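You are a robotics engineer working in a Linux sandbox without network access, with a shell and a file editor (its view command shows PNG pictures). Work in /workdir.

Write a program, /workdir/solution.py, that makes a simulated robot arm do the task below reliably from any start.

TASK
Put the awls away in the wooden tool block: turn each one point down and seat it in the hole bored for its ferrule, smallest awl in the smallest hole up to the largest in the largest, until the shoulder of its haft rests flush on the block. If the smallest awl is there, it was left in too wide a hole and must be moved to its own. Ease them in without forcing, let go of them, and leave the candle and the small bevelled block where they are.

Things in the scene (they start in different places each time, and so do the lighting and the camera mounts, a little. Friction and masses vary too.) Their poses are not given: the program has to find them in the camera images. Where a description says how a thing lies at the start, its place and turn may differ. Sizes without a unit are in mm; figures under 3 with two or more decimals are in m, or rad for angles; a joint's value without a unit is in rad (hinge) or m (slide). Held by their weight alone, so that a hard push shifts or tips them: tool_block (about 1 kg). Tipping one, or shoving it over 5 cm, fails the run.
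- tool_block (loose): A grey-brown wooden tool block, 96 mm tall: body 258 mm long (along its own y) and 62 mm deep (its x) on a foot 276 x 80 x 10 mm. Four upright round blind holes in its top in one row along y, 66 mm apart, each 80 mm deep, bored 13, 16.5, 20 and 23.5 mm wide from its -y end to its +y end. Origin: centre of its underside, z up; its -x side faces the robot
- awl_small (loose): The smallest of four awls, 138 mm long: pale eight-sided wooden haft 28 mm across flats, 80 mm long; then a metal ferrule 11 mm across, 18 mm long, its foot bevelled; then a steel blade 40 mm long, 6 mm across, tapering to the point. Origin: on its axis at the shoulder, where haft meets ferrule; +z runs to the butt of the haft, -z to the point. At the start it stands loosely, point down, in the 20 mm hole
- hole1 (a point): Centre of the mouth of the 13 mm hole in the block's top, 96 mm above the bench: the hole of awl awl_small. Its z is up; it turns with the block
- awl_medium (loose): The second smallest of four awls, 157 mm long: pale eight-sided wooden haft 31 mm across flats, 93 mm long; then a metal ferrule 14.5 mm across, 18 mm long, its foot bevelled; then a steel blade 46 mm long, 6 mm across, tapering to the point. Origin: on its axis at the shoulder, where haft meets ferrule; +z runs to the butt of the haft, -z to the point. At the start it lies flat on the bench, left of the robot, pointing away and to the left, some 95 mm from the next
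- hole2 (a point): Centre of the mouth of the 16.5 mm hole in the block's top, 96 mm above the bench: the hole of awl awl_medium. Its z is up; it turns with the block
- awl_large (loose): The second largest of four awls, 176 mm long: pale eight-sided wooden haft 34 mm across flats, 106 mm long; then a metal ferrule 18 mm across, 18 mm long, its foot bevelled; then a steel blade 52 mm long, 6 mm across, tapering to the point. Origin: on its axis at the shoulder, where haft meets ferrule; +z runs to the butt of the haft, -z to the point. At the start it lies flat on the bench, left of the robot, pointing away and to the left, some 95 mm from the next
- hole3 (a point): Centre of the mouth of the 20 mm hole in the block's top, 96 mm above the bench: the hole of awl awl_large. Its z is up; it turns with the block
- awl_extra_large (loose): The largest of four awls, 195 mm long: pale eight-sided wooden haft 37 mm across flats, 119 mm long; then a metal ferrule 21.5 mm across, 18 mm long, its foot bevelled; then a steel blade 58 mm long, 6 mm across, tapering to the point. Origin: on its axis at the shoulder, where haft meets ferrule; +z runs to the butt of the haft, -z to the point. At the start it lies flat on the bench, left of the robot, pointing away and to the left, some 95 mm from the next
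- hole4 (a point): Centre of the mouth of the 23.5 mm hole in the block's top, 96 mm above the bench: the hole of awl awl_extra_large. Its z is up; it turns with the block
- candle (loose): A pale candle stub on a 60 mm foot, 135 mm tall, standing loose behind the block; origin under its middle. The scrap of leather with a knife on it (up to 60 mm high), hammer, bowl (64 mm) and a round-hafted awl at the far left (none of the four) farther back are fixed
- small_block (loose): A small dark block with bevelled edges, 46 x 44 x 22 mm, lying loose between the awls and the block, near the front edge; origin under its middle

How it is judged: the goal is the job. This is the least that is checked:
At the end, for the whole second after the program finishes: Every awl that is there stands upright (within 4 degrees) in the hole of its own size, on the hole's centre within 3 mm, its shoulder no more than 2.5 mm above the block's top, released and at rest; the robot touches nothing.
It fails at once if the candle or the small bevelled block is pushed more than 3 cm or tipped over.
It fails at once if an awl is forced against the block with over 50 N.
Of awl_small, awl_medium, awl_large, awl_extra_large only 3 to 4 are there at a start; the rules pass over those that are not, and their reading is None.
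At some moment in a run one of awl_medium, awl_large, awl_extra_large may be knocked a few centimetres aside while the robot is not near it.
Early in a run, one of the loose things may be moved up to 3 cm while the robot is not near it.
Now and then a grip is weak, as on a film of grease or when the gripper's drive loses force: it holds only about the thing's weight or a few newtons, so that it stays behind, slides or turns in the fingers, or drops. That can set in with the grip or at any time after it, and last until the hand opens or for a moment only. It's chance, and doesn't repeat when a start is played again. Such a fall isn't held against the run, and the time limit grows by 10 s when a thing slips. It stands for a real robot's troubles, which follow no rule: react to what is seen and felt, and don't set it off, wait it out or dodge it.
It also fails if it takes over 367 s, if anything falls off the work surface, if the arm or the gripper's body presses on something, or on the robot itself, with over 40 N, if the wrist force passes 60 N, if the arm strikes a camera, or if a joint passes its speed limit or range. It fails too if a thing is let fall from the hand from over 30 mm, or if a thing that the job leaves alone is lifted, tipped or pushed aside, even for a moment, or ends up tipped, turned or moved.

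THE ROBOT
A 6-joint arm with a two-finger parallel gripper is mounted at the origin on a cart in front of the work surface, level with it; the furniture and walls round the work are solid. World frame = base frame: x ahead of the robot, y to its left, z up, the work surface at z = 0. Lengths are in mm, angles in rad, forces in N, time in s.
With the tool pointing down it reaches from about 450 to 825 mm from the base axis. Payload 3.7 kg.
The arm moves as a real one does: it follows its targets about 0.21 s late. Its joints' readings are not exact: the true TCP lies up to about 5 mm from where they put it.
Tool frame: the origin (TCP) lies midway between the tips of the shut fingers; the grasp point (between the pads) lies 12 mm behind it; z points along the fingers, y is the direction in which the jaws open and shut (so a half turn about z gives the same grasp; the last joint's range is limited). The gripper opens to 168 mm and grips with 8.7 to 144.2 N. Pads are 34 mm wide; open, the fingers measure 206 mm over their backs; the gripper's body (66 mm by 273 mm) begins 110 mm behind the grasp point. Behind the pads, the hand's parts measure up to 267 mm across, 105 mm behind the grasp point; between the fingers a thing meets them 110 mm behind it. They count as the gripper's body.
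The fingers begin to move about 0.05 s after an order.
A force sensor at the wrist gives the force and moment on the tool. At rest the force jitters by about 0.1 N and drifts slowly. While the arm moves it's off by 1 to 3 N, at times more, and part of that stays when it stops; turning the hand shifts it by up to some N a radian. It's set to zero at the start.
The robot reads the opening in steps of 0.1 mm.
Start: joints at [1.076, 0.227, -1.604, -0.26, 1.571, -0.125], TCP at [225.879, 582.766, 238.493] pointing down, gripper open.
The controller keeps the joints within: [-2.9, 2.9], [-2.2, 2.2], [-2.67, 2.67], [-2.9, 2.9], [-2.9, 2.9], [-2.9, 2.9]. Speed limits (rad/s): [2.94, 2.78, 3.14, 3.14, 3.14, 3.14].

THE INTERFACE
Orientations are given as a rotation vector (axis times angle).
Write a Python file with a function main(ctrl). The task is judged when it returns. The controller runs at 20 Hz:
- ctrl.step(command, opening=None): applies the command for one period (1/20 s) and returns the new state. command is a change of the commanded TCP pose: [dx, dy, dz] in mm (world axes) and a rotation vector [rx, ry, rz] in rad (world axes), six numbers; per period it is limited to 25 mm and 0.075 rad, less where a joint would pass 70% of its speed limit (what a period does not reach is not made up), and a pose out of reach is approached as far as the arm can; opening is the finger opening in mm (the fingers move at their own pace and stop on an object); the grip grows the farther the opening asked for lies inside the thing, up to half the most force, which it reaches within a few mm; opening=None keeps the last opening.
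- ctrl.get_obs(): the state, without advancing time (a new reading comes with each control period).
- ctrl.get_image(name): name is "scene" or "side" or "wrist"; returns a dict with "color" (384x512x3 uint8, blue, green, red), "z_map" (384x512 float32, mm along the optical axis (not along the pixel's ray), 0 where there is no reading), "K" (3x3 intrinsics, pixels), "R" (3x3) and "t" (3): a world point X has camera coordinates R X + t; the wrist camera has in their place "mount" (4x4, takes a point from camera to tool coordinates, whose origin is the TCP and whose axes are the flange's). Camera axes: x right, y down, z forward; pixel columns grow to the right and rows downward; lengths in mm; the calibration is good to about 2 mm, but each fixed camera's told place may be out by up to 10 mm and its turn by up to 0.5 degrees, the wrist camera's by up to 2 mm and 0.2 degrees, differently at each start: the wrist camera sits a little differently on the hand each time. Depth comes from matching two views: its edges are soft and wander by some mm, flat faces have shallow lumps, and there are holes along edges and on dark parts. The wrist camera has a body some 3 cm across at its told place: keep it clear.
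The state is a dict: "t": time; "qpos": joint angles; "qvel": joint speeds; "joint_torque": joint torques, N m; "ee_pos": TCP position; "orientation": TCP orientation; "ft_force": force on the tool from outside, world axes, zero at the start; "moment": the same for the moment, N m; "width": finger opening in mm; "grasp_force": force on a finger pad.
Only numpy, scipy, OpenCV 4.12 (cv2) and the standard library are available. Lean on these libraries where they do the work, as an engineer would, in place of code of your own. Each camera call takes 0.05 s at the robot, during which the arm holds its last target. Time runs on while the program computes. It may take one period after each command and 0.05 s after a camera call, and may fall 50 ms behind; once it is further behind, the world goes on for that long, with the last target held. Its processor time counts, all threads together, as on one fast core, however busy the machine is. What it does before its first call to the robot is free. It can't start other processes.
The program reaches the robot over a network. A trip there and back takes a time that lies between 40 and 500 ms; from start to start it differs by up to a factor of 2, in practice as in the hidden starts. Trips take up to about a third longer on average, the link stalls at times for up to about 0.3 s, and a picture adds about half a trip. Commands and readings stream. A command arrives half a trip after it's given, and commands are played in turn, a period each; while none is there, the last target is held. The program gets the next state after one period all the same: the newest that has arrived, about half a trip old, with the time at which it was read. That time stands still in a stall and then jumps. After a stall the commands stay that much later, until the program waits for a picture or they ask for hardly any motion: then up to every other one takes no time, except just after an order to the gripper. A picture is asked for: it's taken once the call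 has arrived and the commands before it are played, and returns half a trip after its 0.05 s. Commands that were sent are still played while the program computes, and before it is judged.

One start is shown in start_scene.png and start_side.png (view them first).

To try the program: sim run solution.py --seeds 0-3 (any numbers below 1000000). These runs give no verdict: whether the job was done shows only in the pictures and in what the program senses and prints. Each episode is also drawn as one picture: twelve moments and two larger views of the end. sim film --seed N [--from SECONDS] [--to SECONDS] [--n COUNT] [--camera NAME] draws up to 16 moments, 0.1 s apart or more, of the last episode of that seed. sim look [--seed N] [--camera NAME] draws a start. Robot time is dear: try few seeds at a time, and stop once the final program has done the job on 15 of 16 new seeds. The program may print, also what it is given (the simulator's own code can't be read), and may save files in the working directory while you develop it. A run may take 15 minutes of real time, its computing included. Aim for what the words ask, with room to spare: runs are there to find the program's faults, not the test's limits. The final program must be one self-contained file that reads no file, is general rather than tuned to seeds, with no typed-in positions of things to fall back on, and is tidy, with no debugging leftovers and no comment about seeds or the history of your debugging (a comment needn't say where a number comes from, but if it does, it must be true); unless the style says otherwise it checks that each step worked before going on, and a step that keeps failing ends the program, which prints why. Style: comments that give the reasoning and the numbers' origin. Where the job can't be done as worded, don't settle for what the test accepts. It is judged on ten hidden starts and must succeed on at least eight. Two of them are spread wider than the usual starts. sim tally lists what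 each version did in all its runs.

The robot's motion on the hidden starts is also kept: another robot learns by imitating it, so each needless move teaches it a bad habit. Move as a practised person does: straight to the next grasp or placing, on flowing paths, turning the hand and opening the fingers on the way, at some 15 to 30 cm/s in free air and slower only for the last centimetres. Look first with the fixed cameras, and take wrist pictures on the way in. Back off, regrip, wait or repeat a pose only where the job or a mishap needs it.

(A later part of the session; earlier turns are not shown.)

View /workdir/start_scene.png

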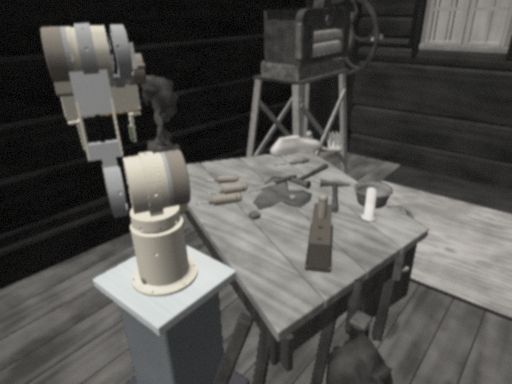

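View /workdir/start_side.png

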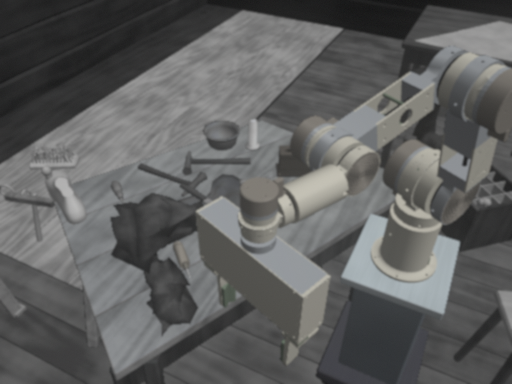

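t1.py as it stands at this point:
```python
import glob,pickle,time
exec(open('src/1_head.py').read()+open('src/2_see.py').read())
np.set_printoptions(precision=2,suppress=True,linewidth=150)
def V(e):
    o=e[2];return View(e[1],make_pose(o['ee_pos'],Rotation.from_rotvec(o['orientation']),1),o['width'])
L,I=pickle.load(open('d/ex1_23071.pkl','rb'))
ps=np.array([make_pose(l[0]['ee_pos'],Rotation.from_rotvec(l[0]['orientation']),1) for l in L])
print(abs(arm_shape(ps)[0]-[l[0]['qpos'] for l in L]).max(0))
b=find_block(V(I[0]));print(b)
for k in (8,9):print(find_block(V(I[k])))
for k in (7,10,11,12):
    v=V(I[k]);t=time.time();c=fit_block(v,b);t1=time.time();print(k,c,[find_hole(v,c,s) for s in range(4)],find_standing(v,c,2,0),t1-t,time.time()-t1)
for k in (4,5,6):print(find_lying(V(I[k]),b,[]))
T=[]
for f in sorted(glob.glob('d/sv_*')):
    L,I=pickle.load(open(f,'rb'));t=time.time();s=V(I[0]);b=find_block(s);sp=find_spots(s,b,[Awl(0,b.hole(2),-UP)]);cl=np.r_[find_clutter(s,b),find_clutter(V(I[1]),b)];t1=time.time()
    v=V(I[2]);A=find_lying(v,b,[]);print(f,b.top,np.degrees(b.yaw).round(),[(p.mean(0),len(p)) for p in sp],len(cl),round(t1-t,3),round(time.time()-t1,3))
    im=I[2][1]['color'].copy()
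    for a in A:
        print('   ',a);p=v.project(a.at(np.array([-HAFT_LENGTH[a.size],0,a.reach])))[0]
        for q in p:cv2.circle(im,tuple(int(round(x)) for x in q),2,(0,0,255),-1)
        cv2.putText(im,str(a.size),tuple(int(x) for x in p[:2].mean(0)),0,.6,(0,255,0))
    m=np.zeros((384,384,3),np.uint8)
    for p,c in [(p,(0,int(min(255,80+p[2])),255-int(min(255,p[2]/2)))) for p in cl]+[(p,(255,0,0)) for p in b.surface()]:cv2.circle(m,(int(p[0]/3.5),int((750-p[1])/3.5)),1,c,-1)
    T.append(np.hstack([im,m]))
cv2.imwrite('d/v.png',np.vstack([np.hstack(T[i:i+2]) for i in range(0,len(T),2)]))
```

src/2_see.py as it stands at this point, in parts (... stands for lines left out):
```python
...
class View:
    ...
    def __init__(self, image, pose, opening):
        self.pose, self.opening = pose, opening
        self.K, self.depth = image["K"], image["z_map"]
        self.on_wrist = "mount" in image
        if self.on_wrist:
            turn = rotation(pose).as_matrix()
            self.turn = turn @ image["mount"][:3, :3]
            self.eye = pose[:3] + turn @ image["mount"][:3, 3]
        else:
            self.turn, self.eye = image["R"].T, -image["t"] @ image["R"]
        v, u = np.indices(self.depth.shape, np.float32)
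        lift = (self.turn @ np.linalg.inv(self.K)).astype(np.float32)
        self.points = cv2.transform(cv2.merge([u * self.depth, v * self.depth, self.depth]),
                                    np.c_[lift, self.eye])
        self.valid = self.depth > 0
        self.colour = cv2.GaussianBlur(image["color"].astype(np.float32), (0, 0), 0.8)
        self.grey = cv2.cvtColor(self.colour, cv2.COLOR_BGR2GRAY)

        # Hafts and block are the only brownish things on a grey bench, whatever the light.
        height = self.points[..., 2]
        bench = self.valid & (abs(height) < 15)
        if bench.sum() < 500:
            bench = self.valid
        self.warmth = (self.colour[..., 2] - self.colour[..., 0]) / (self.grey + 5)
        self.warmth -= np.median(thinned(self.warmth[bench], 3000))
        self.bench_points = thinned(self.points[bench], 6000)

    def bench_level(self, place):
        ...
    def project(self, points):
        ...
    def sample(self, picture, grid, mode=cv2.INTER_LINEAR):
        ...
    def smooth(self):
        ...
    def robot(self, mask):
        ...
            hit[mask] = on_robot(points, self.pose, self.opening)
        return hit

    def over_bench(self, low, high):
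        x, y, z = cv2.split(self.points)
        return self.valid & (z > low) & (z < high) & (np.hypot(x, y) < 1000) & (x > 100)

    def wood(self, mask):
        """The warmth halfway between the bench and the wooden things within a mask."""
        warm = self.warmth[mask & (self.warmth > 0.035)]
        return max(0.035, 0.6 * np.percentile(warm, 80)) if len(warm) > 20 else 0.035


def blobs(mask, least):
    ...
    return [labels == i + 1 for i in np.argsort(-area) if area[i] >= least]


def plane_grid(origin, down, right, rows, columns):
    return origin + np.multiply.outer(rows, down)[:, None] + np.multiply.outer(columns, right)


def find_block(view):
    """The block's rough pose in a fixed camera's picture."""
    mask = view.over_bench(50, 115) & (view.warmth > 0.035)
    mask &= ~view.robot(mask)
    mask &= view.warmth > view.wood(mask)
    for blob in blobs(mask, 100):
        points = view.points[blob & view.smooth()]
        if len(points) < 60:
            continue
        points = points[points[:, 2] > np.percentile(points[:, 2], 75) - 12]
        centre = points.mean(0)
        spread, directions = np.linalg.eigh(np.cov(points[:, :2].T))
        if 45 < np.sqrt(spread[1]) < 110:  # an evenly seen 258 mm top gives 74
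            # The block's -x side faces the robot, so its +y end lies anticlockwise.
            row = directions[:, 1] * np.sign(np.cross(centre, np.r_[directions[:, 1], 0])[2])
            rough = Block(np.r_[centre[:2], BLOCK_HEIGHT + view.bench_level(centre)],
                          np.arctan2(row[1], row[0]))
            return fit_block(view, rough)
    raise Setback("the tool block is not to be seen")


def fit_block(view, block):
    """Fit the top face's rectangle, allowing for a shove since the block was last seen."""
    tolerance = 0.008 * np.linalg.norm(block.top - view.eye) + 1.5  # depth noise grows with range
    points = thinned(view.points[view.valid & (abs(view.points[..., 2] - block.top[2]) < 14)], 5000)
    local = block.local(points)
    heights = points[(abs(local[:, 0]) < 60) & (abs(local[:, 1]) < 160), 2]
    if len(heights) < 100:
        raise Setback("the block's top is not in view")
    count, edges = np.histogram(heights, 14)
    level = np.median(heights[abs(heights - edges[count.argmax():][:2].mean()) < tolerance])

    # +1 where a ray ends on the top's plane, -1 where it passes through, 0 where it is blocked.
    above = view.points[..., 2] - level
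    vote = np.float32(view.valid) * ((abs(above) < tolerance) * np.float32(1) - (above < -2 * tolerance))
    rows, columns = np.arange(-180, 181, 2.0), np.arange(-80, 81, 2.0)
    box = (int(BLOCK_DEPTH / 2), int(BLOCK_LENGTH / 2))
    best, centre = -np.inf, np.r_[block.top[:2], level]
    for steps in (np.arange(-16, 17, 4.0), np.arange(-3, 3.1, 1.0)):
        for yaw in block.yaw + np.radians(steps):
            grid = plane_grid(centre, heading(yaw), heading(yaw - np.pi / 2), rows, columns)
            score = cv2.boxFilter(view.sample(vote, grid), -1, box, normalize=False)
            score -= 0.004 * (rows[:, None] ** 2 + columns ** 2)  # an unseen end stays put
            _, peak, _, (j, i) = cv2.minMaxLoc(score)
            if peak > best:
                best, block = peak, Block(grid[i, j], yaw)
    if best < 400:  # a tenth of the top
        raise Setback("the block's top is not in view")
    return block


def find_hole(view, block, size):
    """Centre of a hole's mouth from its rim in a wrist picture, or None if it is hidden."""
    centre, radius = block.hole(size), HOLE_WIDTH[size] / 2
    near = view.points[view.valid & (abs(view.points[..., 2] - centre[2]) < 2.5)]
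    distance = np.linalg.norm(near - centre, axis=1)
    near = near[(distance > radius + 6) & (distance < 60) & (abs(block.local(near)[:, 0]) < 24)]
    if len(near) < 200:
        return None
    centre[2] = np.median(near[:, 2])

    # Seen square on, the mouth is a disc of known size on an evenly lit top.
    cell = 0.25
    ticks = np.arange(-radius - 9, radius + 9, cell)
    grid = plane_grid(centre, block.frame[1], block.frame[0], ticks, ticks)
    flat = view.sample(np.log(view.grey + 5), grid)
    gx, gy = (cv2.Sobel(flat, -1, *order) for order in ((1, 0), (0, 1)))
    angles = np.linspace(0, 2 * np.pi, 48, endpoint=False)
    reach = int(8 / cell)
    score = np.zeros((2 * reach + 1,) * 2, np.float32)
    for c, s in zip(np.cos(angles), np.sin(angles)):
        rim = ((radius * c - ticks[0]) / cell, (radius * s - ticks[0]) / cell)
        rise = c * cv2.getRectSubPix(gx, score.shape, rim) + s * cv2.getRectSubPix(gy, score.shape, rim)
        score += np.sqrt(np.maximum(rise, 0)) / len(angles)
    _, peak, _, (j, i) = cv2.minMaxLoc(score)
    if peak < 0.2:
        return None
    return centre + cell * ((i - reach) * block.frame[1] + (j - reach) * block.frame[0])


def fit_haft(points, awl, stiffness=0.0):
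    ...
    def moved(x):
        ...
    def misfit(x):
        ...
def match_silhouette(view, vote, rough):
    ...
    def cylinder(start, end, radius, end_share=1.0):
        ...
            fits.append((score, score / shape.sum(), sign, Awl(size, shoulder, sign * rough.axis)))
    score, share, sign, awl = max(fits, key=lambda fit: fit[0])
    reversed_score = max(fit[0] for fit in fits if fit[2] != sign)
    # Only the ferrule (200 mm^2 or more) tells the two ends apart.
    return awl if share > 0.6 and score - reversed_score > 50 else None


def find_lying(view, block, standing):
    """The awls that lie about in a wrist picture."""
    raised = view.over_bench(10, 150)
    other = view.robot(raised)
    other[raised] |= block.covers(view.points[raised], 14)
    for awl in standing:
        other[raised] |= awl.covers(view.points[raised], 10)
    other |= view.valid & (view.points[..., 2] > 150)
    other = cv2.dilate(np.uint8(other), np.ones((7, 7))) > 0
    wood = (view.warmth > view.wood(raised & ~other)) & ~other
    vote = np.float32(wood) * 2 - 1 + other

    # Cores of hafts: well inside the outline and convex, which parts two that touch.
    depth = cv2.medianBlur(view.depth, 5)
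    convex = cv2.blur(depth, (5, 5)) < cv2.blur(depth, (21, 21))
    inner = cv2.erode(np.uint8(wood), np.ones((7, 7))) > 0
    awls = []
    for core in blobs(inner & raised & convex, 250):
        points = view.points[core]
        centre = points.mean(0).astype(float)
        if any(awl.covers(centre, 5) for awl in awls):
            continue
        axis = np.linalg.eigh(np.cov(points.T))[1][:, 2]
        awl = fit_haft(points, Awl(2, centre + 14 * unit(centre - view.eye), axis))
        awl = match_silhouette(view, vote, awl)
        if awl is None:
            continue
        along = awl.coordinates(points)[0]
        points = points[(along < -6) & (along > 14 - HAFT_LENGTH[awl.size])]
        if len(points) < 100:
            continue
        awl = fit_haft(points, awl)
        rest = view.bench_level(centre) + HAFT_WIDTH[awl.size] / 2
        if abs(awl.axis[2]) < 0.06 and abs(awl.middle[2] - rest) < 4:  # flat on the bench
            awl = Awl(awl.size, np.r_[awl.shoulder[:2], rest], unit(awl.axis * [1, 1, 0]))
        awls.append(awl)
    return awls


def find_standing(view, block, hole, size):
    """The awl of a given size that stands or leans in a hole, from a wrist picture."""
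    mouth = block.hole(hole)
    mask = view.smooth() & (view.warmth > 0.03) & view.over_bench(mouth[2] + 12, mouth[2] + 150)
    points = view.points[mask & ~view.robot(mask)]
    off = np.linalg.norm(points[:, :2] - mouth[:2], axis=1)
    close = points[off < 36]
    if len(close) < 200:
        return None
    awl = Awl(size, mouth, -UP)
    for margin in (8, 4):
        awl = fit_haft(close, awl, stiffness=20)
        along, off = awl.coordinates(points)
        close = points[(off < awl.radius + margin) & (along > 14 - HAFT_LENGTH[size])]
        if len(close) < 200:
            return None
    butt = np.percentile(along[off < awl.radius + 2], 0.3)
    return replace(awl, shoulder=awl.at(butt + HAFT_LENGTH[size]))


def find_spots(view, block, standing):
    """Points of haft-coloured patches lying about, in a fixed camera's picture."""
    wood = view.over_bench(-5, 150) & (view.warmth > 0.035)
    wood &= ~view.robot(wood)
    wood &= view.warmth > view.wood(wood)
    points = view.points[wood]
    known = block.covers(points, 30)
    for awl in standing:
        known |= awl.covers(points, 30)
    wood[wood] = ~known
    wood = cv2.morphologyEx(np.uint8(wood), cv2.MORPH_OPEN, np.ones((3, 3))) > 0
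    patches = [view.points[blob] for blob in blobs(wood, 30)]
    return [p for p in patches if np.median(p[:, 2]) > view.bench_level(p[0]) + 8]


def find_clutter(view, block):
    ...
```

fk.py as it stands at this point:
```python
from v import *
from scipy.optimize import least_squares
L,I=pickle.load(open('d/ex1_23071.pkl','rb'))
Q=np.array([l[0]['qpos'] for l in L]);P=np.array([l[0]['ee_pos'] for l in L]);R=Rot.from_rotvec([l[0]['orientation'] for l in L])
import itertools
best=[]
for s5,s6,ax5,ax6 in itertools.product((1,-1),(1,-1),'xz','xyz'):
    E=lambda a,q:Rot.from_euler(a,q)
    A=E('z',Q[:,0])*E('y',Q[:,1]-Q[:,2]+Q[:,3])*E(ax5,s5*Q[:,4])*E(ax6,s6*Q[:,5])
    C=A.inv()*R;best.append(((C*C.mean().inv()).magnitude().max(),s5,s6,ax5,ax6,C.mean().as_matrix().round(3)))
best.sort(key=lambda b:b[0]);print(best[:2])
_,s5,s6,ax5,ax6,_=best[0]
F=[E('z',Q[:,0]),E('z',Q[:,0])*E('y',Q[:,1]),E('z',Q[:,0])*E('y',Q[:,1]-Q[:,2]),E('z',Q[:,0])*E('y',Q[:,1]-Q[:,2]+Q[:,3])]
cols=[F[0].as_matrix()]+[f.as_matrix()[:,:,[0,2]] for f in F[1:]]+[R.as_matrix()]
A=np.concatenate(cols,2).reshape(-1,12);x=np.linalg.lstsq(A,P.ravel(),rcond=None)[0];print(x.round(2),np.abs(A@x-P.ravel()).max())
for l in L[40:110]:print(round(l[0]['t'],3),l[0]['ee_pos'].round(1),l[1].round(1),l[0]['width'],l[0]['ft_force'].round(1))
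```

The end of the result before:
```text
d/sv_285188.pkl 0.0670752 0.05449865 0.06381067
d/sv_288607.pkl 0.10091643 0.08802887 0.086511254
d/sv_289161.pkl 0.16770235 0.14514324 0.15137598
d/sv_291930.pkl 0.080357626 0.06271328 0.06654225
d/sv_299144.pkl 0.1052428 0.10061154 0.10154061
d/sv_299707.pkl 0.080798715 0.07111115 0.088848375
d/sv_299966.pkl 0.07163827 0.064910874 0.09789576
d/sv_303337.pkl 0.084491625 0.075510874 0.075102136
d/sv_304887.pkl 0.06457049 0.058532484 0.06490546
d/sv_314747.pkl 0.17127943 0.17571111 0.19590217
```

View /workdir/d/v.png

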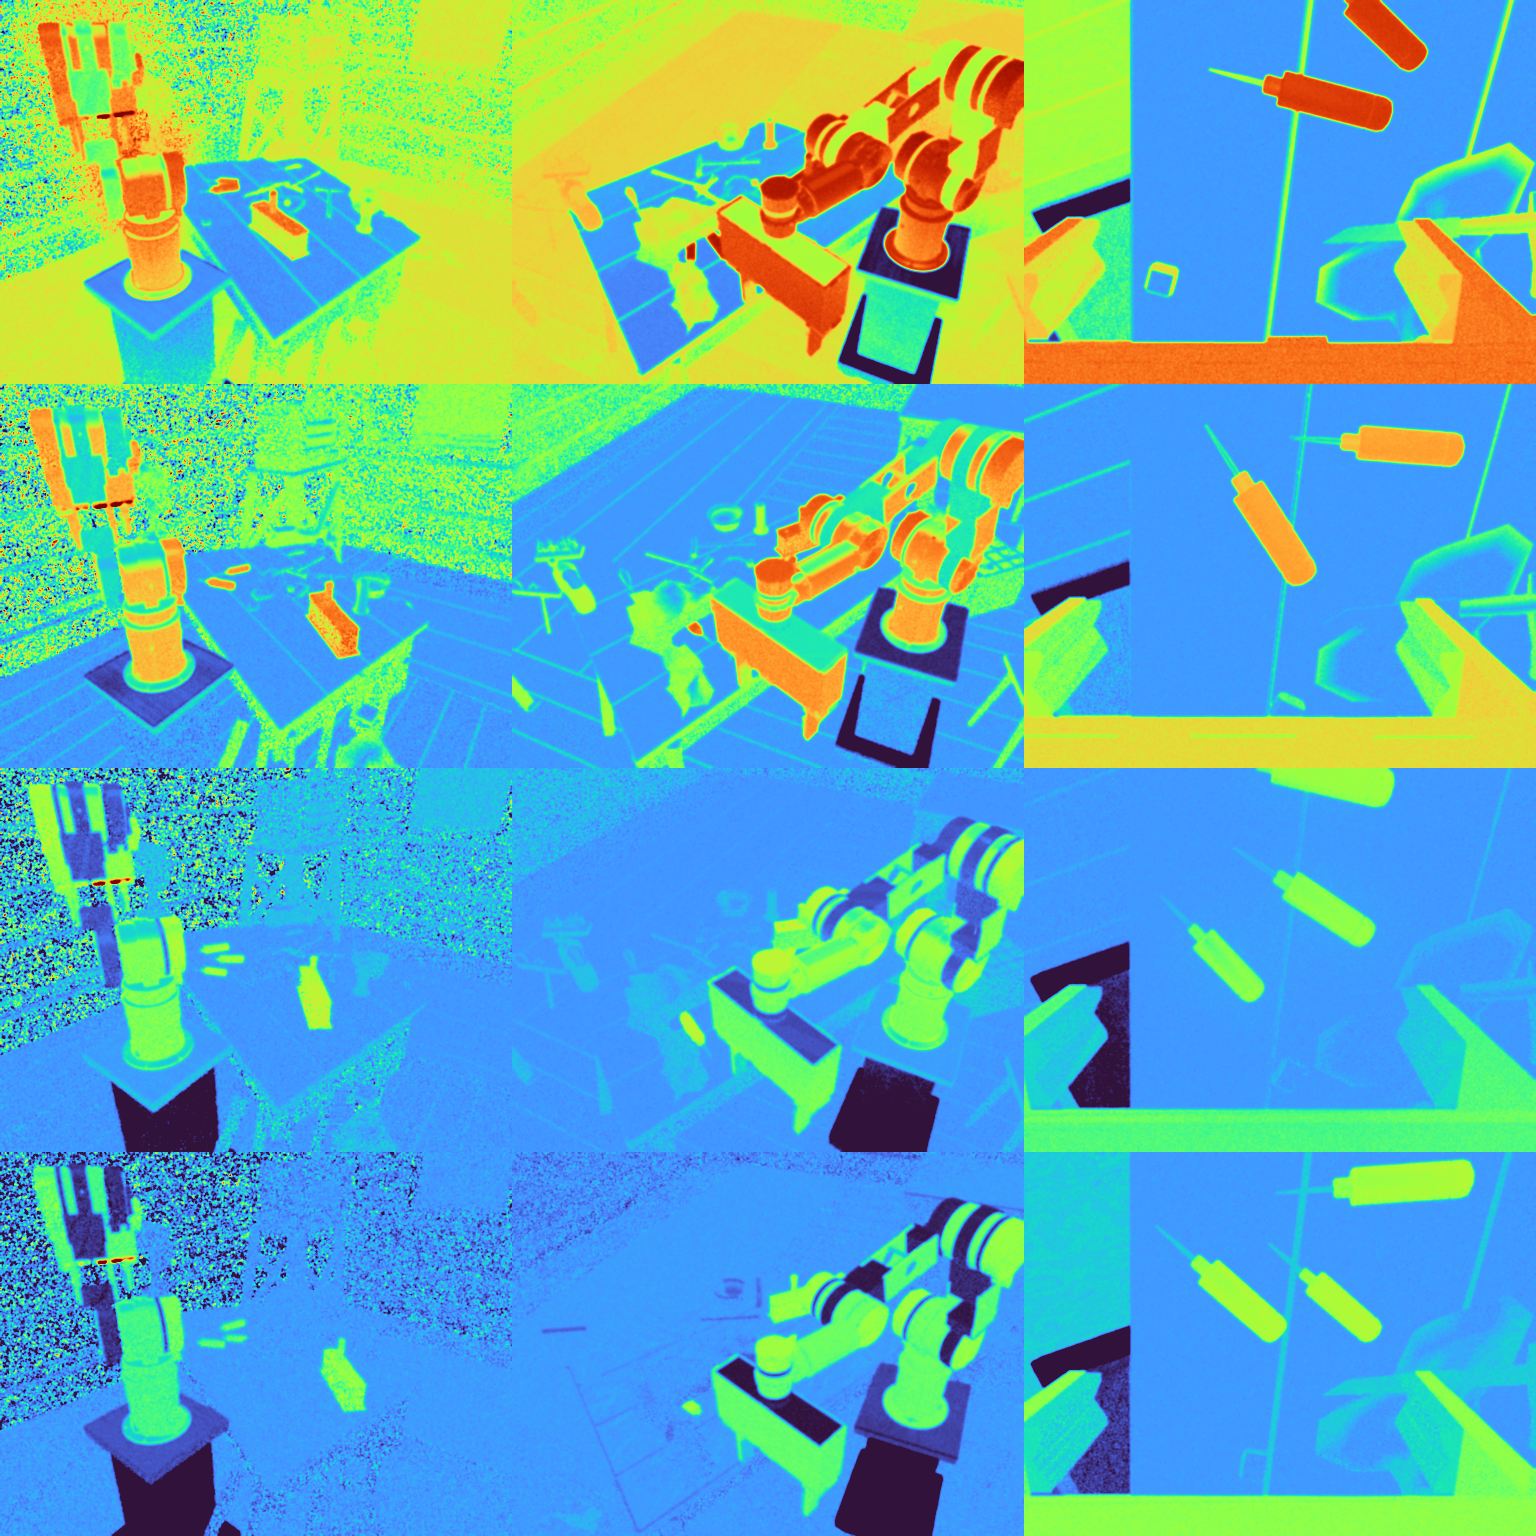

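```bash
cd /workdir; for s in $(seq 11 46); do p=$(sim look --seed $s --camera scene | awk '/picture/{print $2}'); cp $p d/look_$s.png; done; python3 - <<'E'
import cv2,numpy as np
T=[]
for s in range(11,47):
    c=cv2.GaussianBlur(cv2.imread(f'd/look_{s}.png').astype(np.float32),(0,0),.8)[140:300,175:400]
    w=(c[...,2]-c[...,0])/(c.mean(2)+5);w-=np.median(w[50:120,50:200])
    x=cv2.resize(cv2.applyColorMap(np.uint8(np.clip(w/.3+.2,0,1)*255),cv2.COLORMAP_TURBO),None,fx=1.4,fy=1.4);cv2.putText(x,str(s),(5,215),0,.6,(0,0,0),2);T.append(x)
cv2.imwrite('d/v.png',np.vstack([np.hstack(T[i:i+6]) for i in range(0,36,6)]))
E
```

View /workdir/d/v.png

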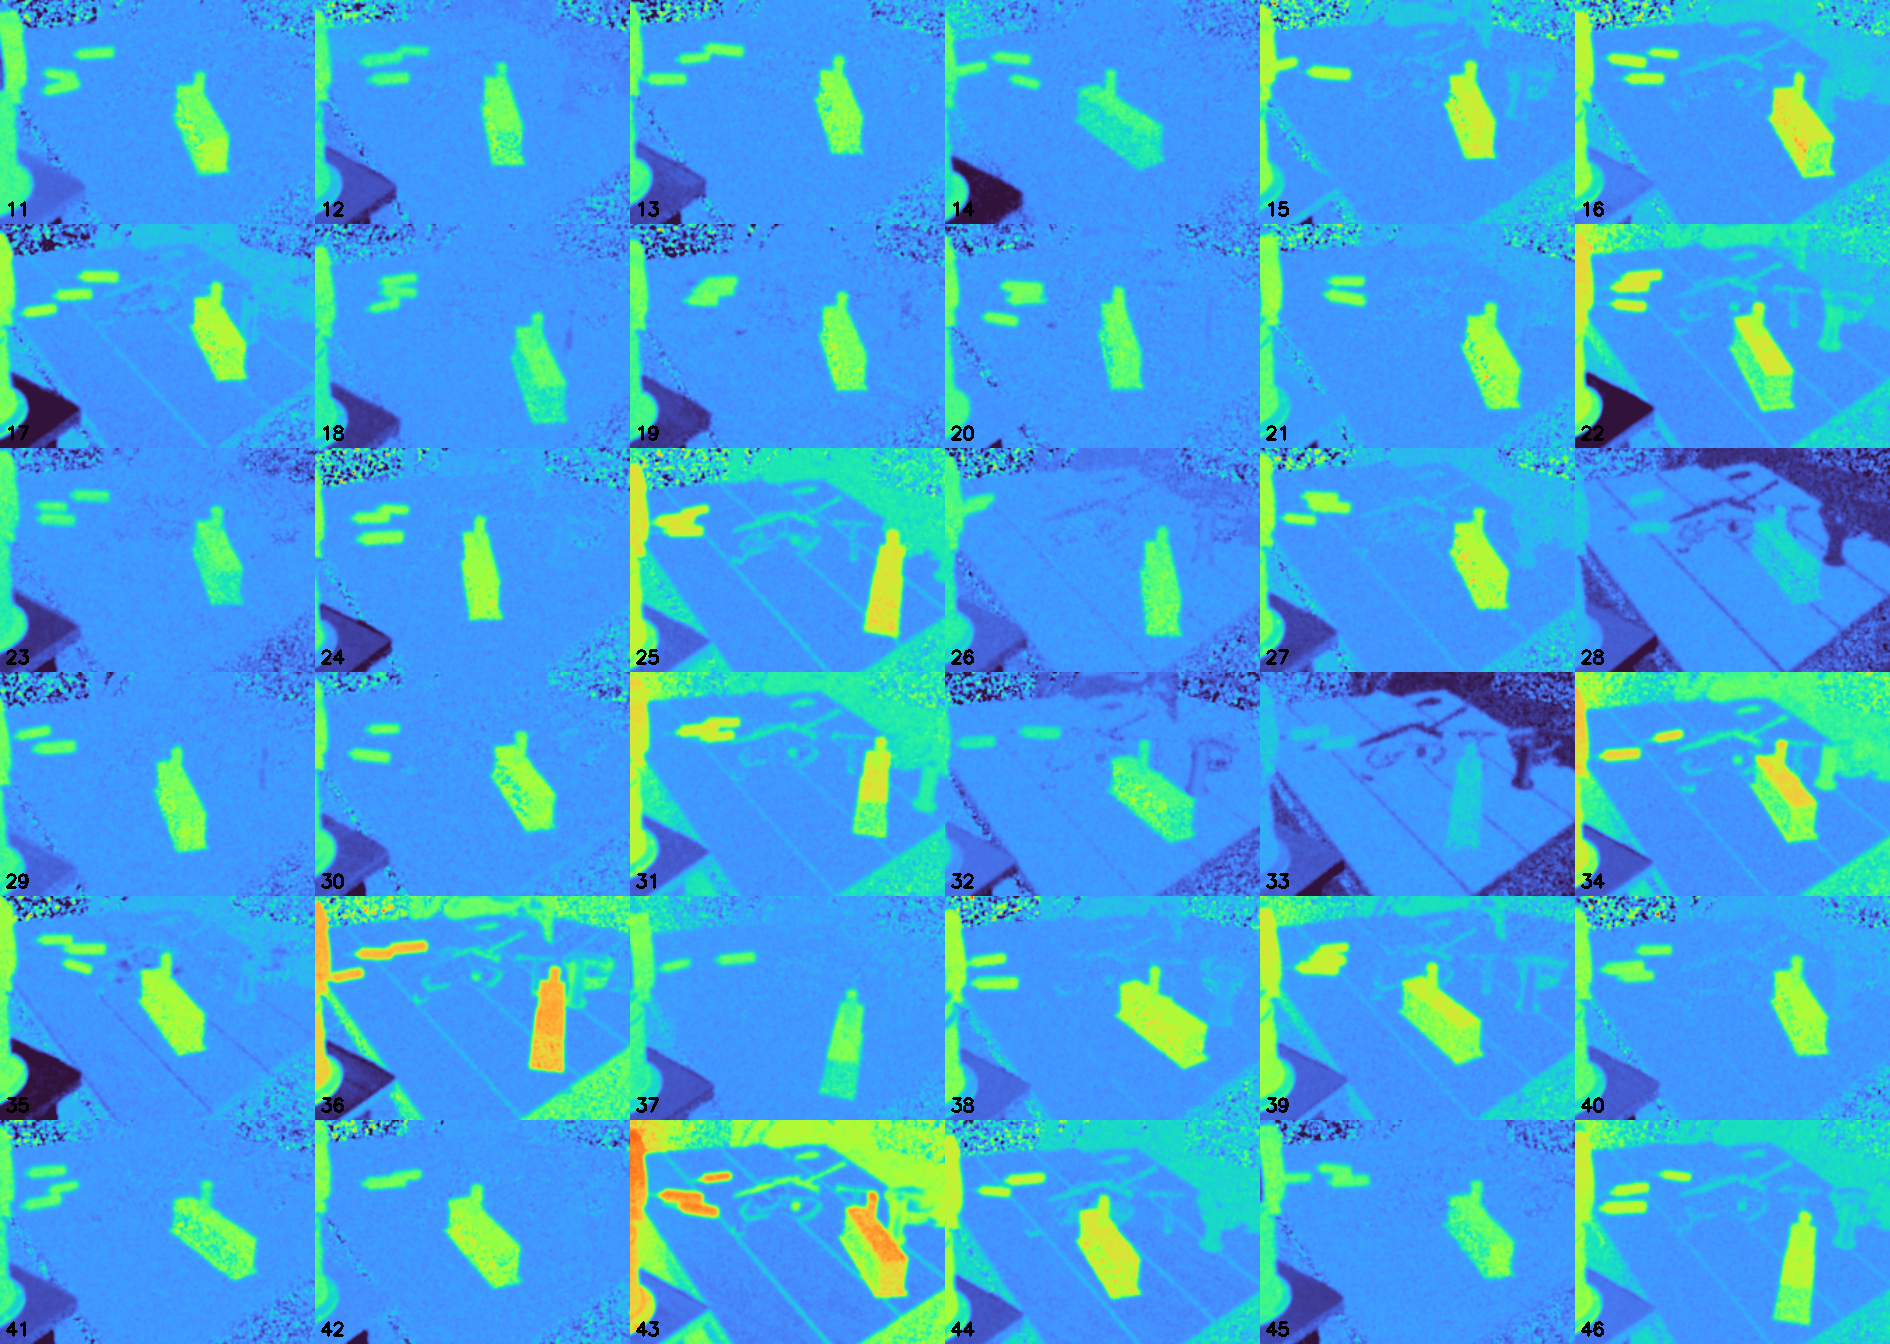

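```bash
cd /workdir; python3 - <<'E'
s=open('src/2_see.py').read()
def cut(a,b,new):
    global s
    i=s.index(a);j=s.index(b,i) if b else len(s);s=s[:i]+new+s[j:]
s=s.replace("# Hafts and block are the only brownish things on a grey bench, whatever the light.","# Warmth is red over blue, counted from the bench's: hafts and block are brownish.")
cut("    def wood(self","def blobs","\n")
cut("def find_block","def fit_block",'''def find_block(view):
    """The block's rough pose in a fixed camera's picture, and the warmth of its wood."""
    mask = view.over_bench(55, 125) & view.smooth()
    mask &= ~view.robot(mask)
    mask = cv2.morphologyEx(np.uint8(mask), cv2.MORPH_CLOSE, np.ones((3, 3))).astype(bool) & view.valid
    for blob in blobs(mask, 200):
        points, warmth = view.points[blob], view.warmth[blob]
        level = view.bench_level(points.mean(0)) + BLOCK_HEIGHT
        keep = abs(points[:, 2] - level) < 12
        if keep.sum() < 150:
            continue
        wood = float(np.median(warmth[keep]))
        points = points[keep & (warmth > wood - 0.04)]  # not the candle, if it merges with it
        row = np.r_[np.linalg.eigh(np.cov(points[:, :2].T))[1][:, 1], 0]
        # The block's -x side faces the robot, so its +y end lies anticlockwise.
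        row *= np.sign(np.cross(points.mean(0), row)[2])
        block = Block(level * UP, np.arctan2(row[1], row[0]))
        low, high = np.percentile(block.local(points)[:, :2], [1.5, 98.5], axis=0)
        if 190 < high[1] - low[1] < 320 and high[0] - low[0] < 110:
            return replace(block, top=block.top + (low + high) / 2 @ block.frame[:2]), wood
    raise Failure("the tool block is not to be seen")


''')
s=s.replace('"""Fit the top face\'s rectangle, allowing for a shove since the block was last seen."""\n    tolerance = 0.008 * np.linalg.norm(block.top - view.eye) + 1.5  # depth noise grows with range\n','"""Fit the top face\'s rectangle to a wrist picture; None if too little of it shows."""\n    tolerance = 3.0\n')
s=s.replace("block.top[2]) < 14)","block.top[2]) < 22)").replace("np.histogram(heights, 14)","np.histogram(heights, 20)")
s=s.replace('        raise Setback("the block\'s top is not in view")\n    count','        return None\n    count')
s=s.replace('''    if best < 400:  # a tenth of the top
        raise Setback("the block's top is not in view")
    return block''','''    return block if best > 600 else None  # the whole top is 4000 cells''')
s=s.replace("np.arange(-180, 181, 2.0), np.arange(-80, 81, 2.0)","np.arange(-190, 191, 2.0), np.arange(-96, 97, 2.0)").replace("0.004 * (rows","0.01 * (rows")
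s=s.replace("-radius - 9, radius + 9","-radius - 12, radius + 12").replace("int(8 / cell)","int(11 / cell)")
s=s.replace("def find_lying(view, block, standing):","def woody(view, wood):\n    \"\"\"Pixels that may be wood of warmth `wood`; grey things are some 0.07 cooler.\"\"\"\n    return view.warmth > (max(wood / 2, wood - 0.045) if wood > 0.02 else wood - 0.03)\n\n\ndef find_lying(view, wood, block, standing):")
s=s.replace('''    wood = (view.warmth > view.wood(raised & ~other)) & ~other
    vote = np.float32(wood) * 2 - 1 + other
''','''    shape = woody(view, wood) & ~other
    if wood < 0.045:  # in a light that makes the bench as warm as wood, heights give the outline
        level = np.median(view.bench_points[:, 2])
        shape &= view.points[..., 2] > level + 11
        shape = cv2.morphologyEx(np.uint8(shape & view.valid), cv2.MORPH_CLOSE, np.ones((3, 3))) > 0
    vote = np.float32(shape) * 2 - 1 + (other & ~shape)
''').replace("cv2.erode(np.uint8(wood)","cv2.erode(np.uint8(shape)")
s=s.replace("view.smooth() & (view.warmth > 0.03) & view.over","view.smooth() & view.over")
cut("def find_spots",None,'''def find_spots(view, wood, block, standing):
    """Centres of the patches that may be hafts lying about, in a fixed camera's picture."""
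    level = np.median(view.bench_points[:, 2])
    mask = view.over_bench(level + (10 if wood < 0.045 else -5), 150) & woody(view, wood)
    mask &= view.grey > 0.6 * np.median(view.grey[view.over_bench(-15, 15)])  # hafts are pale
    mask &= ~view.robot(mask)
    points = view.points[mask]
    local = block.local(points)
    known = block.covers(points, 30) | ((points[:, 2] > level + 75) & (abs(local[:, 0]) > 60))
    for awl in standing:
        known |= awl.covers(points, 35)
    mask[mask] = ~known
    mask = cv2.morphologyEx(np.uint8(mask), cv2.MORPH_OPEN, np.ones((3, 3))) > 0
    patches = [view.points[blob] for blob in blobs(mask, 25)]
    return [p.mean(0) for p in patches
            if np.median(p[:, 2]) > level + 10 and np.linalg.norm(p.mean(0)[:2]) < 880]


def find_clutter(view, block):
    """Points of the things away from the block that stand higher than a lying awl."""
    mask = view.over_bench(np.median(view.bench_points[:, 2]) + 42, 650) & view.smooth()
    points = view.points[mask & ~view.robot(mask)]
    local = block.local(points)
    return voxels(points[(abs(local[:, 0]) > 60) | (abs(local[:, 1]) > 170)], 20, 2)


def find_held(view, expected, others):
    return expected


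''')
open('src/2_see.py','w').write(s)
E
cat > src/3_move.py <<'E'
# ---------------------------------------------------------------- moving

CRUISE = 280.0    # mm/s in free air
TURN_RATE = 1.1   # rad/s; the controller allows 1.5
BLEND = np.hanning(11)[1:-1] / np.hanning(11).sum()


def path(start, legs):
    """Poses, one a period, along legs of (pose, speed), with corners and ends rounded."""
    knots = np.array([start] + [pose for pose, _ in legs])
    moves = np.diff(knots, axis=0)
    times = np.maximum(np.linalg.norm(moves[:, :3], axis=1) / [speed for _, speed in legs],
                       np.linalg.norm(moves[:, 3:], axis=1) / TURN_RATE)
    times = np.r_[0, np.cumsum(times + 1e-6)]
    for _ in range(3):
        clock = np.arange(-4, np.ceil(times[-1] / PERIOD) + 5) * PERIOD
        poses = np.column_stack([np.interp(clock, times, knot) for knot in knots.T])
        poses = convolve1d(poses, BLEND, axis=0, mode="nearest")[1:]
        # The controller drops whatever asks over 70% of a joint's speed limit.
        load = (abs(wrap(np.diff(arm_shape(poses)[0], axis=0))) / PERIOD / JOINT_SPEED).max()
        if not load > 0.62:
            break
        times *= load / 0.58
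    return poses


class Arm:
    """Streams poses to the controller and keeps track of what was commanded."""

    def __init__(self, ctrl):
        self.ctrl = ctrl
        self.state = ctrl.get_obs()
        self.pose = make_pose(self.state["ee_pos"], Rotation.from_rotvec(self.state["orientation"]), 0)
        self.opening = MAX_OPENING
        self.holding = False

    @property
    def reading(self):
        turn = Rotation.from_rotvec(self.state["orientation"])
        return make_pose(self.state["ee_pos"], turn, self.pose[3])

    @property
    def force(self):
        return np.array(self.state["ft_force"])

    def step(self, pose):
        turn = (rotation(pose) * rotation(self.pose).inv()).as_rotvec()
        self.state = self.ctrl.step(np.r_[pose[:3] - self.pose[:3], turn], self.opening)
        self.pose = pose

    def wait(self, periods):
        for _ in range(periods):
            self.step(self.pose)

    def follow(self, poses, most_force=15.0):
        """Run along a path; back up on meeting something, and stop if the load is lost."""
        rest, pushed, empty = self.force, 0, 0
        for i, pose in enumerate(poses):
            self.step(pose)
            pushed = pushed + 1 if np.linalg.norm(self.force - rest) > most_force else 0
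            empty = empty + 1 if self.holding and self.state["grasp_force"] < 0.5 else 0
            if pushed >= 2:
                for earlier in poses[max(i - 14, 0):i][::-1]:
                    self.step(earlier)
                raise Setback("the hand met something")
            if empty >= 3 and self.state["width"] < self.opening + 1:
                self.holding = False
                for share in (0.8, 0.6, 0.4, 0.2):
                    self.step(self.pose + share * (poses[min(i + 1, len(poses) - 1)] - pose))
                raise Setback("it slipped from the fingers")

    def look(self, camera="wrist", settle=5):
        """A picture; by default the arm first gets 0.25 s to catch up with its target."""
        self.wait(settle)
        image = self.ctrl.get_image(camera)
        self.state = self.ctrl.get_obs()
        return View(image, self.reading, self.state["width"])

    def grip(self, width):
        """Close on a haft of about the given width; returns the width felt, or None."""
        self.opening = width - 10
        last = np.inf
        for _ in range(50):
            self.wait(1)
            if self.state["grasp_force"] > 5 and abs(self.state["width"] - last) < 0.3:
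                self.holding = True
                return self.state["width"]
            if self.state["width"] < self.opening + 1:
                break
            last = self.state["width"]
        return None

    def release(self, opening):
        """Open the fingers; commands play in turn, so a short wait orders what follows."""
        self.opening, self.holding = opening, False
        self.wait(4)


E
cat > src/4_job.py <<'E'
# ---------------------------------------------------------------- the job

GRIP_ANGLE = np.radians(55)  # between fingers and awl
GRIP_PLACE = 32.0            # from the shoulder up the haft
STAND_OFF = 90.0             # back along the fingers, where the wrist camera sees a whole awl
HOVER = 25.0                 # of the point above the block, for the picture before inserting


def balls(points, radius):
    return np.c_[points, np.full(len(points), radius)]


def held_at(size, angle, place):
    """An awl in the tool frame, gripped at an angle and a place on its haft."""
    axis = np.array([np.sin(angle), 0, np.cos(angle)])
    return Awl(size, place * axis, axis)


def upright_pose(held, mouth, yaw):
    """The hand pose, near a given yaw, that stands the held awl's shoulder on a mouth."""
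    turn = rotation(np.r_[0, 0, 0, yaw, -np.arctan2(held.axis[0], held.axis[2]), 0])
    turn = Rotation.align_vectors(-UP, turn.apply(held.axis))[0] * turn
    return make_pose(mouth - turn.apply(held.shoulder), turn, yaw)


def stepped_back(pose):
    """Where the hand looks at a standing awl from, with the butt well in view."""
    return shifted(backed_off(pose, STAND_OFF), 20 * UP)


class Job:
    def __init__(self, ctrl):
        self.arm = Arm(ctrl)
        self.loose, self.seated = {}, {}  # awls by size
        scene, side = self.arm.look("scene", 0), self.arm.look("side", 0)
        self.block, self.wood = find_block(scene)
        self.clutter = np.r_[find_clutter(scene, self.block), find_clutter(side, self.block)]
        above = self.block.local(scene.points[scene.over_bench(self.block.top[2] + 25, 200)])
        if np.sum(np.hypot(above[:, 0], above[:, 1] - HOLE_ALONG[2]) < 55) > 25:
            self.loose[0] = Awl(0, self.block.hole(2), -UP)
        self.spots = find_spots(scene, self.wood, self.block, self.standing())

    # ---- what is where

    def hole_of(self, awl):
        """The hole an awl stands or leans in, or None."""
        if awl.axis[2] < -0.7:
            mouth = awl.at((self.block.top[2] - awl.shoulder[2]) / awl.axis[2])
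            gaps = [np.linalg.norm(mouth - self.block.hole(hole)) for hole in range(4)]
            return int(np.argmin(gaps))
        return None

    def standing(self):
        return [awl for awl in (*self.loose.values(), *self.seated.values()) if awl.axis[2] < -0.7]

    def obstacles(self, but=None):
        """Balls to keep out of; the clutter's are wide, as the fixed cameras err by 2 cm."""
        awls = [awl.balls() + [0, 0, 0, 2] for awl in (*self.loose.values(), *self.seated.values())
                if awl.size != but]
        return np.concatenate([balls(self.clutter, 30), balls(self.block.surface(), 6), *awls])

    def update_block(self, view):
        """Refit the block to a wrist picture, taking the awls that stand in it along."""
        block = fit_block(view, self.block)
        if block is None:
            raise Setback("the block is not where it was")
        taken = {self.hole_of(awl) for awl in self.standing()}
        holes = {hole: find_hole(view, block, hole) for hole in range(4) if hole not in taken}
        holes = {hole: mouth for hole, mouth in holes.items() if mouth is not None}
        if holes:
            block.top += np.mean([mouth - block.hole(hole) for hole, mouth in holes.items()], axis=0)
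        for awl in self.standing():
            awl.shoulder = block.top + self.block.local(awl.shoulder) @ block.frame
        self.block = block
        return holes

    def update_lying(self, view):
        """Note the lying awls in a wrist picture; returns their sizes."""
        seen = [awl for awl in find_lying(view, self.wood, self.block, self.standing())
                if awl.size not in self.seated]
        self.loose.update({awl.size: awl for awl in seen})
        return {awl.size for awl in seen}

    # ---- planning

    def route(self, goal, opening, lead_in=(), lead_out=(), held=None, but=None):
        """The lowest path to a goal that keeps clear of everything."""
        obstacles = self.obstacles(but)
        first = lead_in[-1][0] if lead_in else self.arm.pose
        last = lead_out[0][0] if lead_out else goal
        best, best_room = None, -20.0
        for arch in (0, 35, 70, 120, 180):
            legs = list(lead_in)
            for share in (0.25, 0.75):
                legs.append((shifted(first + share * (last - first), arch * UP), CRUISE))
            legs += [(last, CRUISE), *lead_out[1:]]
            poses = path(self.arm.pose, legs)
            if not feasible(poses):
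                continue
            away = np.minimum(*(np.linalg.norm(poses[:, :3] - end[:3], axis=1) for end in poses[[0, -1]]))
            free = poses[away > 25][::2]
            room = clearance(free, opening, obstacles, held) if len(free) else np.inf
            if room > 8:
                return poses
            if room > best_room + 3:
                best, best_room = poses, room
        if best is None:
            raise Setback("there is no clear way to move")
        return best

    def plan_grasp(self, awl, nearby=np.empty((0, 4))):
        """The best (shortfall of room, hand pose, opening) for gripping an awl."""
        obstacles = np.r_[self.obstacles(awl.size), nearby]
        width, lean = HAFT_WIDTH[awl.size], np.arccos(-awl.axis[2])
        bearing = np.arctan2(awl.shoulder[1], awl.shoulder[0])
        own_yaw = np.arctan2(awl.axis[1], awl.axis[0])
        if lean < 0.12:
            yaws = [(abs(turn), self.block.yaw + turn) for turn in np.radians([0, 30, -30, 60, -60, -90, 90])]
        elif lean < 0.8:
            yaws = [(0, own_yaw), (0.5, own_yaw + np.pi)]
        else:  # where the last joint cannot turn far enough, the pads swing the awl round
            yaws = [(8 * abs(turn), own_yaw + turn) for turn in np.radians([0, 7, -7, 14, -14])]
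        options = [(cost + 2 * abs(angle - GRIP_ANGLE) + abs(place - GRIP_PLACE) / 30 + (22 - play) / 30,
                    wrap(yaw, bearing), angle, place, width + play)
                   for cost, yaw in yaws for angle in np.radians([55, 65, 74, 45])
                   for place in (GRIP_PLACE, 24, 44, 58) for play in (22, 12)]
        best, tried = None, 0
        for _, yaw, angle, place, opening in sorted(options):
            tilt = np.arctan2(awl.axis @ heading(yaw), -awl.axis[2]) - angle
            pose = np.r_[awl.at(-place), yaw, tilt, 0]
            if lean > 1.3:  # pads reach below the axis, their low corner 4 mm off the bench
                pose[2] -= max(width / 2 - 17 * abs(np.sin(tilt)) - 4, 0)
            poses = np.array([backed_off(pose, back) for back in (STAND_OFF, 45, 20, 0)])
            if not feasible(poses):
                continue
            shortfall = max(0.0, -clearance(poses, opening, obstacles))
            if best is None or shortfall < best[0] - 1:
                best = (shortfall, pose, opening)
            tried += 1
            if shortfall == 0 or tried == 60:
                break
        if best is None:
            raise Setback("it lies out of reach")
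        return best

    def plan_seat(self, held):
        """The hand pose that seats the held awl, best with the hand over the empty holes."""
        obstacles, mouth = self.obstacles(), self.block.hole(held.size)
        best, best_room = None, -6.0
        for turn in np.radians([0, 25, -25, 50, -50, -70, 70, -90, 90, -120, 120]):
            pose = upright_pose(held, mouth, self.block.yaw + turn)
            poses = np.array([shifted(pose, (held.reach + HOVER) * UP), pose,
                              backed_off(pose, 40), stepped_back(pose)])
            if not feasible(poses):
                continue
            room = clearance(poses, HAFT_WIDTH[held.size] + 14, obstacles)
            if room > 0:
                return pose
            if room > best_room:
                best, best_room = pose, room
        if best is None:
            raise Setback("there is no room for the hand at its hole")
        return best

    # ---- acting

    def inspect(self, place, lead_in=()):
        """Take a wrist picture of a place on the bench, from some 45 cm."""
        bearing = np.arctan2(place[1], place[0])
        for turn, tilt in ((0.9, 0.2), (0.9, 0), (1.6, 0.3), (0, 0.3), (0.9, -0.3)):
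            pose = backed_off(np.r_[place[:2], 0, bearing + turn, tilt, 0], 255)
            if feasible(pose[None]) and clearance(pose[None], MAX_OPENING, self.obstacles()) > 0:
                self.arm.opening = MAX_OPENING
                self.arm.follow(self.route(pose, MAX_OPENING, lead_in))
                return self.update_lying(self.arm.look())
        return set()

    def survey(self):
        """Look at the lying awls on the way from the start."""
        left = [spot for spot in self.spots if spot[1] > 0]
        if not left:
            return
        # A rag hangs just beside the starting hand, so it first draws in towards the base.
        start = self.arm.pose
        inward = shifted(start, 170 * heading(np.arctan2(start[1], start[0]) + np.radians(194)))
        self.inspect((np.min(left, axis=0) + np.max(left, axis=0)) / 2, [(inward, CRUISE)])

    def pick(self, size):
        """Grip a loose awl; returns it in the tool frame."""
        arm = self.arm
        _, pose, opening = self.plan_grasp(self.loose[size])
        for _ in range(3):
            hole = self.hole_of(self.loose[size])
            arm.opening = 100.0
            arm.follow(self.route(backed_off(pose, STAND_OFF) if hole is None else stepped_back(pose), 100.0))
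            view = arm.look()
            if hole is None:
                awl = self.loose[size] if size in self.update_lying(view) else None
            else:
                self.update_block(view)
                awl = find_standing(view, self.block, hole, size)
            if awl is None:
                del self.loose[size]
                raise Setback("it is not where it was")
            self.loose[size] = awl
            before, (_, pose, opening) = pose, self.plan_grasp(awl)
            if abs(pose[3:] - before[3:]).max() < 0.6:
                break
        arm.opening = opening
        arm.follow(path(arm.pose, [(backed_off(pose, 60), 180), (backed_off(pose, 12), 150), (pose, 50)]))
        arm.wait(3)
        felt = arm.grip(HAFT_WIDTH[size])
        print("felt", size, felt, arm.state["t"], np.round(pose, 2))
        held = awl.in_tool(arm.reading)
        del self.loose[size]
        return Awl(size, held.shoulder * [1, 0, 1], unit(held.axis * [1, 0, 1])), hole

    def put_away(self, size):
        arm = self.arm
        held, hole = self.pick(size)
        pose = self.plan_seat(held)
        hover = shifted(pose, (held.reach + HOVER) * UP)
        if hole is None:
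            lead_in = [(shifted(arm.pose, 15 * UP), 100), (shifted(arm.pose, 60 * UP), 220)]
        else:
            lead_in = [(shifted(arm.pose, 20 * UP), 80), (shifted(arm.pose, (held.reach + HOVER) * UP), 160)]
        arm.follow(self.route(hover, HAFT_WIDTH[size], lead_in, held=held))
        view = arm.look()
        holes = self.update_block(view)
        mouth = holes[size]
        print("held", held, mouth, self.block)
        pose = upright_pose(held, mouth, pose[3]) + arm.pose - arm.reading
        w = arm.state["width"]
        if size == 0:
            for d in (4, 3, 2, 1, 0.5):
                arm.opening = w - d
                arm.wait(10)
                print(d, arm.state["width"], arm.state["grasp_force"])
        arm.opening = w - 1.5
        arm.follow(path(arm.pose, [(shifted(pose, (held.reach + 5) * UP), 80), (shifted(pose, 23 * UP), 60)]), 6)
        arm.look()
        rest = arm.force
        while arm.pose[2] > pose[2] - 4 and (arm.force - rest)[2] < 6:
            arm.step(shifted(arm.pose, -0.4 * UP))
        arm.wait(8)
        print("end", arm.pose[2] - pose[2], arm.reading[2] - pose[2], arm.force - rest)
        arm.release(HAFT_WIDTH[size] + 20)
        arm.follow(path(arm.pose, [(backed_off(arm.pose, 40), 150), (stepped_back(arm.pose), CRUISE)]), 30)
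        view = arm.look(settle=0)
        self.seated[size] = Awl(size, mouth, -UP)
        self.update_block(view)
        print("check", find_standing(view, self.block, size, size), self.block.hole(size))

    def run(self):
        self.survey()
        print(self.loose)
        for size in sorted(self.loose):
            self.put_away(size)


def main(ctrl):
    Job(ctrl).run()
E
cat > wrap.py <<'E'


import pickle, traceback, time
_main = main
class Tap:
    def __init__(s, c): s.c=c; s.L=[]; s.I=[]
    def get_obs(s): return s.c.get_obs()
    def step(s, cmd, op=None):
        o=s.c.step(cmd,op); s.L.append((dict(o),np.array(cmd),op)); return o
    def get_image(s,n):
        im=s.c.get_image(n); s.I.append((n,im,dict(s.c.get_obs()),len(s.L))); return im
NOTES=[]
def main(ctrl):
    np.set_printoptions(precision=2,suppress=True,linewidth=170)
    t=Tap(ctrl)
    try: _main(t)
    except Exception: traceback.print_exc(); print(traceback.format_exc())
    f='d/run_%d.pkl'%(t.I[0][1]['t'][0]*-1000); print(f)
    pickle.dump((t.L,t.I,NOTES),open(f,'wb'))
E
cat > mk.sh <<'E'
cat src/[1-4]_*.py > solution.py; cat solution.py wrap.py > dev.py
E
sh mk.sh; cat > t3.py <<'E'
import glob,pickle,time
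exec(open('solution.py').read())
np.set_printoptions(precision=2,suppress=True,linewidth=150)
def V(e):
    o=e[2];return View(e[1],make_pose(o['ee_pos'],Rotation.from_rotvec(o['orientation']),1),o['width'])
class Fake:
    def __init__(s,I):s.I=I
    def get_obs(s):return s.I[0][2]
    def get_image(s,n):return s.I[{'scene':0,'side':1}[n]][1]
#--
for f in sorted(glob.glob('d/sv_*'))+['d/ex1_23071.pkl']:
    L,I=pickle.load(open(f,'rb'));j=Job(Fake(I));print(f,j.block,round(j.wood,3),list(j.loose),j.spots)
    def follow(p,*a):j.arm.pose=p[-1];print('   path',len(p),p[-1],'maxz',p[:,2].max().round(),'room',clearance(p[10:],j.arm.opening,j.obstacles()).round())
    j.arm.follow=follow;j.arm.look=lambda:V(I[2]);t=time.time()
    j.survey()
    for k in sorted(j.loose):
        t=time.time();a=j.loose[k];sf,p,o=j.plan_grasp(a);follow(j.route(backed_off(p,90),100));j.arm.pose=p;h=a.in_tool(p);del j.loose[k];s=j.plan_seat(h)
        follow(j.route(shifted(s,(h.reach+HOVER)*UP),30,[(shifted(p,80*UP),200)],held=h));j.arm.pose=stepped_back(s);j.seated[k]=h.in_world(s)
        print('  ',k,sf,o,arm_shape(np.array([p,s]))[0].ravel(),round(time.time()-t,3))
E
OMP_NUM_THREADS=1 python3 t3.py
```

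```text
d/sv_285188.pkl Block(top=array([ 438.45, -292.53,  106.4 ]), yaw=np.float64(0.7611256916274978)) 0.067 [0] [array([578.95, 286.56,  36.03], dtype=float32), array([479.43, 311.66,  34.97], dtype=float32)]
   path 46 [521.3  249.06 249.92   1.41   0.2    0.  ] maxz 250.0 room 20.0
   path 42 [ 515.73 -218.92  190.02    0.76   -0.96    0.  ] maxz 250.0 room 28.0
   path 26 [ 366.77 -360.81  221.4     0.76   -0.96    0.  ] maxz 221.0 room 71.0
   0 0.0 50.0 [-0.26  0.54 -1.48  0.19  0.8  -0.75 -0.46  0.35 -1.89 -0.21  0.69 -1.  ] 0.027
   path 53 [509.12 297.14  97.44   2.38   0.44   0.  ] maxz 210.0 room 57.0
   path 64 [ 411.43 -318.27  219.4     0.76   -1.13    0.  ] maxz 222.0 room 67.0
   1 0.5720539093017578 53.0 [ 0.26  0.55 -1.85 -0.59  1.94 -2.17 -0.32  0.57 -1.53  0.26  0.64 -0.67] 0.043
   path 49 [617.07 199.17  92.16   2.19   0.61   0.  ] maxz 188.0 room 25.0
   path 55 [ 506.7  -227.52  239.4     0.76   -0.96   -0.  ] maxz 239.0 room 53.0
   3 0.0 59.0 [ 0.02  0.73 -1.51 -0.29  2.07 -2.26 -0.19  0.66 -1.24  0.36  0.84 -0.67] 0.021
d/sv_288607.pkl Block(top=array([ 433.91, -249.88,  104.58]), yaw=np.float64(0.7823230959731241)) 0.101 [0] [array([546.66, 205.58,  32.74], dtype=float32), array([591.  , 331.64,  34.84], dtype=float32), array([422.34, 183.43,  29.96], dtype=float32)]
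   path 46 [496.58 207.89 249.92   1.37   0.2    0.  ] maxz 250.0 room 7.0
   path 36 [ 509.61 -174.65  188.2     0.78   -0.96    0.  ] maxz 250.0 room 76.0
   path 26 [ 363.69 -319.67  219.58    0.78   -0.96    0.  ] maxz 220.0 room 94.0
   0 0.0 50.0 [-0.19  0.51 -1.51  0.23  0.83 -0.7  -0.39  0.3  -1.93 -0.16  0.72 -0.93] 0.025
   path 44 [454.46 145.77  88.89   1.96   0.61   0.  ] maxz 208.0 room 47.0
   path 53 [ 409.26 -274.37  225.58    0.78   -0.96   -0.  ] maxz 227.0 room 39.0
   1 0.0 53.0 [-0.1   0.35 -2.26 -0.72  2.1  -2.15 -0.29  0.39 -1.74  0.04  0.77 -0.81] 0.025
   path 47 [585.4  179.8   89.77   2.22   0.61   0.  ] maxz 208.0 room 33.0
   path 55 [ 455.01 -228.91  231.58    0.78   -0.96    0.  ] maxz 232.0 room 47.0
   2 0.0 56.0 [-0.    0.65 -1.63 -0.31  2.05 -2.32 -0.2   0.5  -1.52  0.22  0.82 -0.71] 0.025
   path 79 [634.37 325.65  90.5    2.69   0.61   0.  ] maxz 208.0 room 63.0
Traceback (most recent call last):
  File "/workdir/t3.py", line 18, in <module>
    follow(j.route(shifted(s,(h.reach+HOVER)*UP),30,[(shifted(p,80*UP),200)],held=h));j.arm.pose=stepped_back(s);j.seated[k]=h.in_world(s)
           ~~~~~~~^^^^^^^^^^^^^^^^^^^^^^^^^^^^^^^^^^^^^^^^^^^^^^^^^^^^^^^^^^^^^^^^^^
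  File "<string>", line 770, in route
Setback: there is no clear way to move
```

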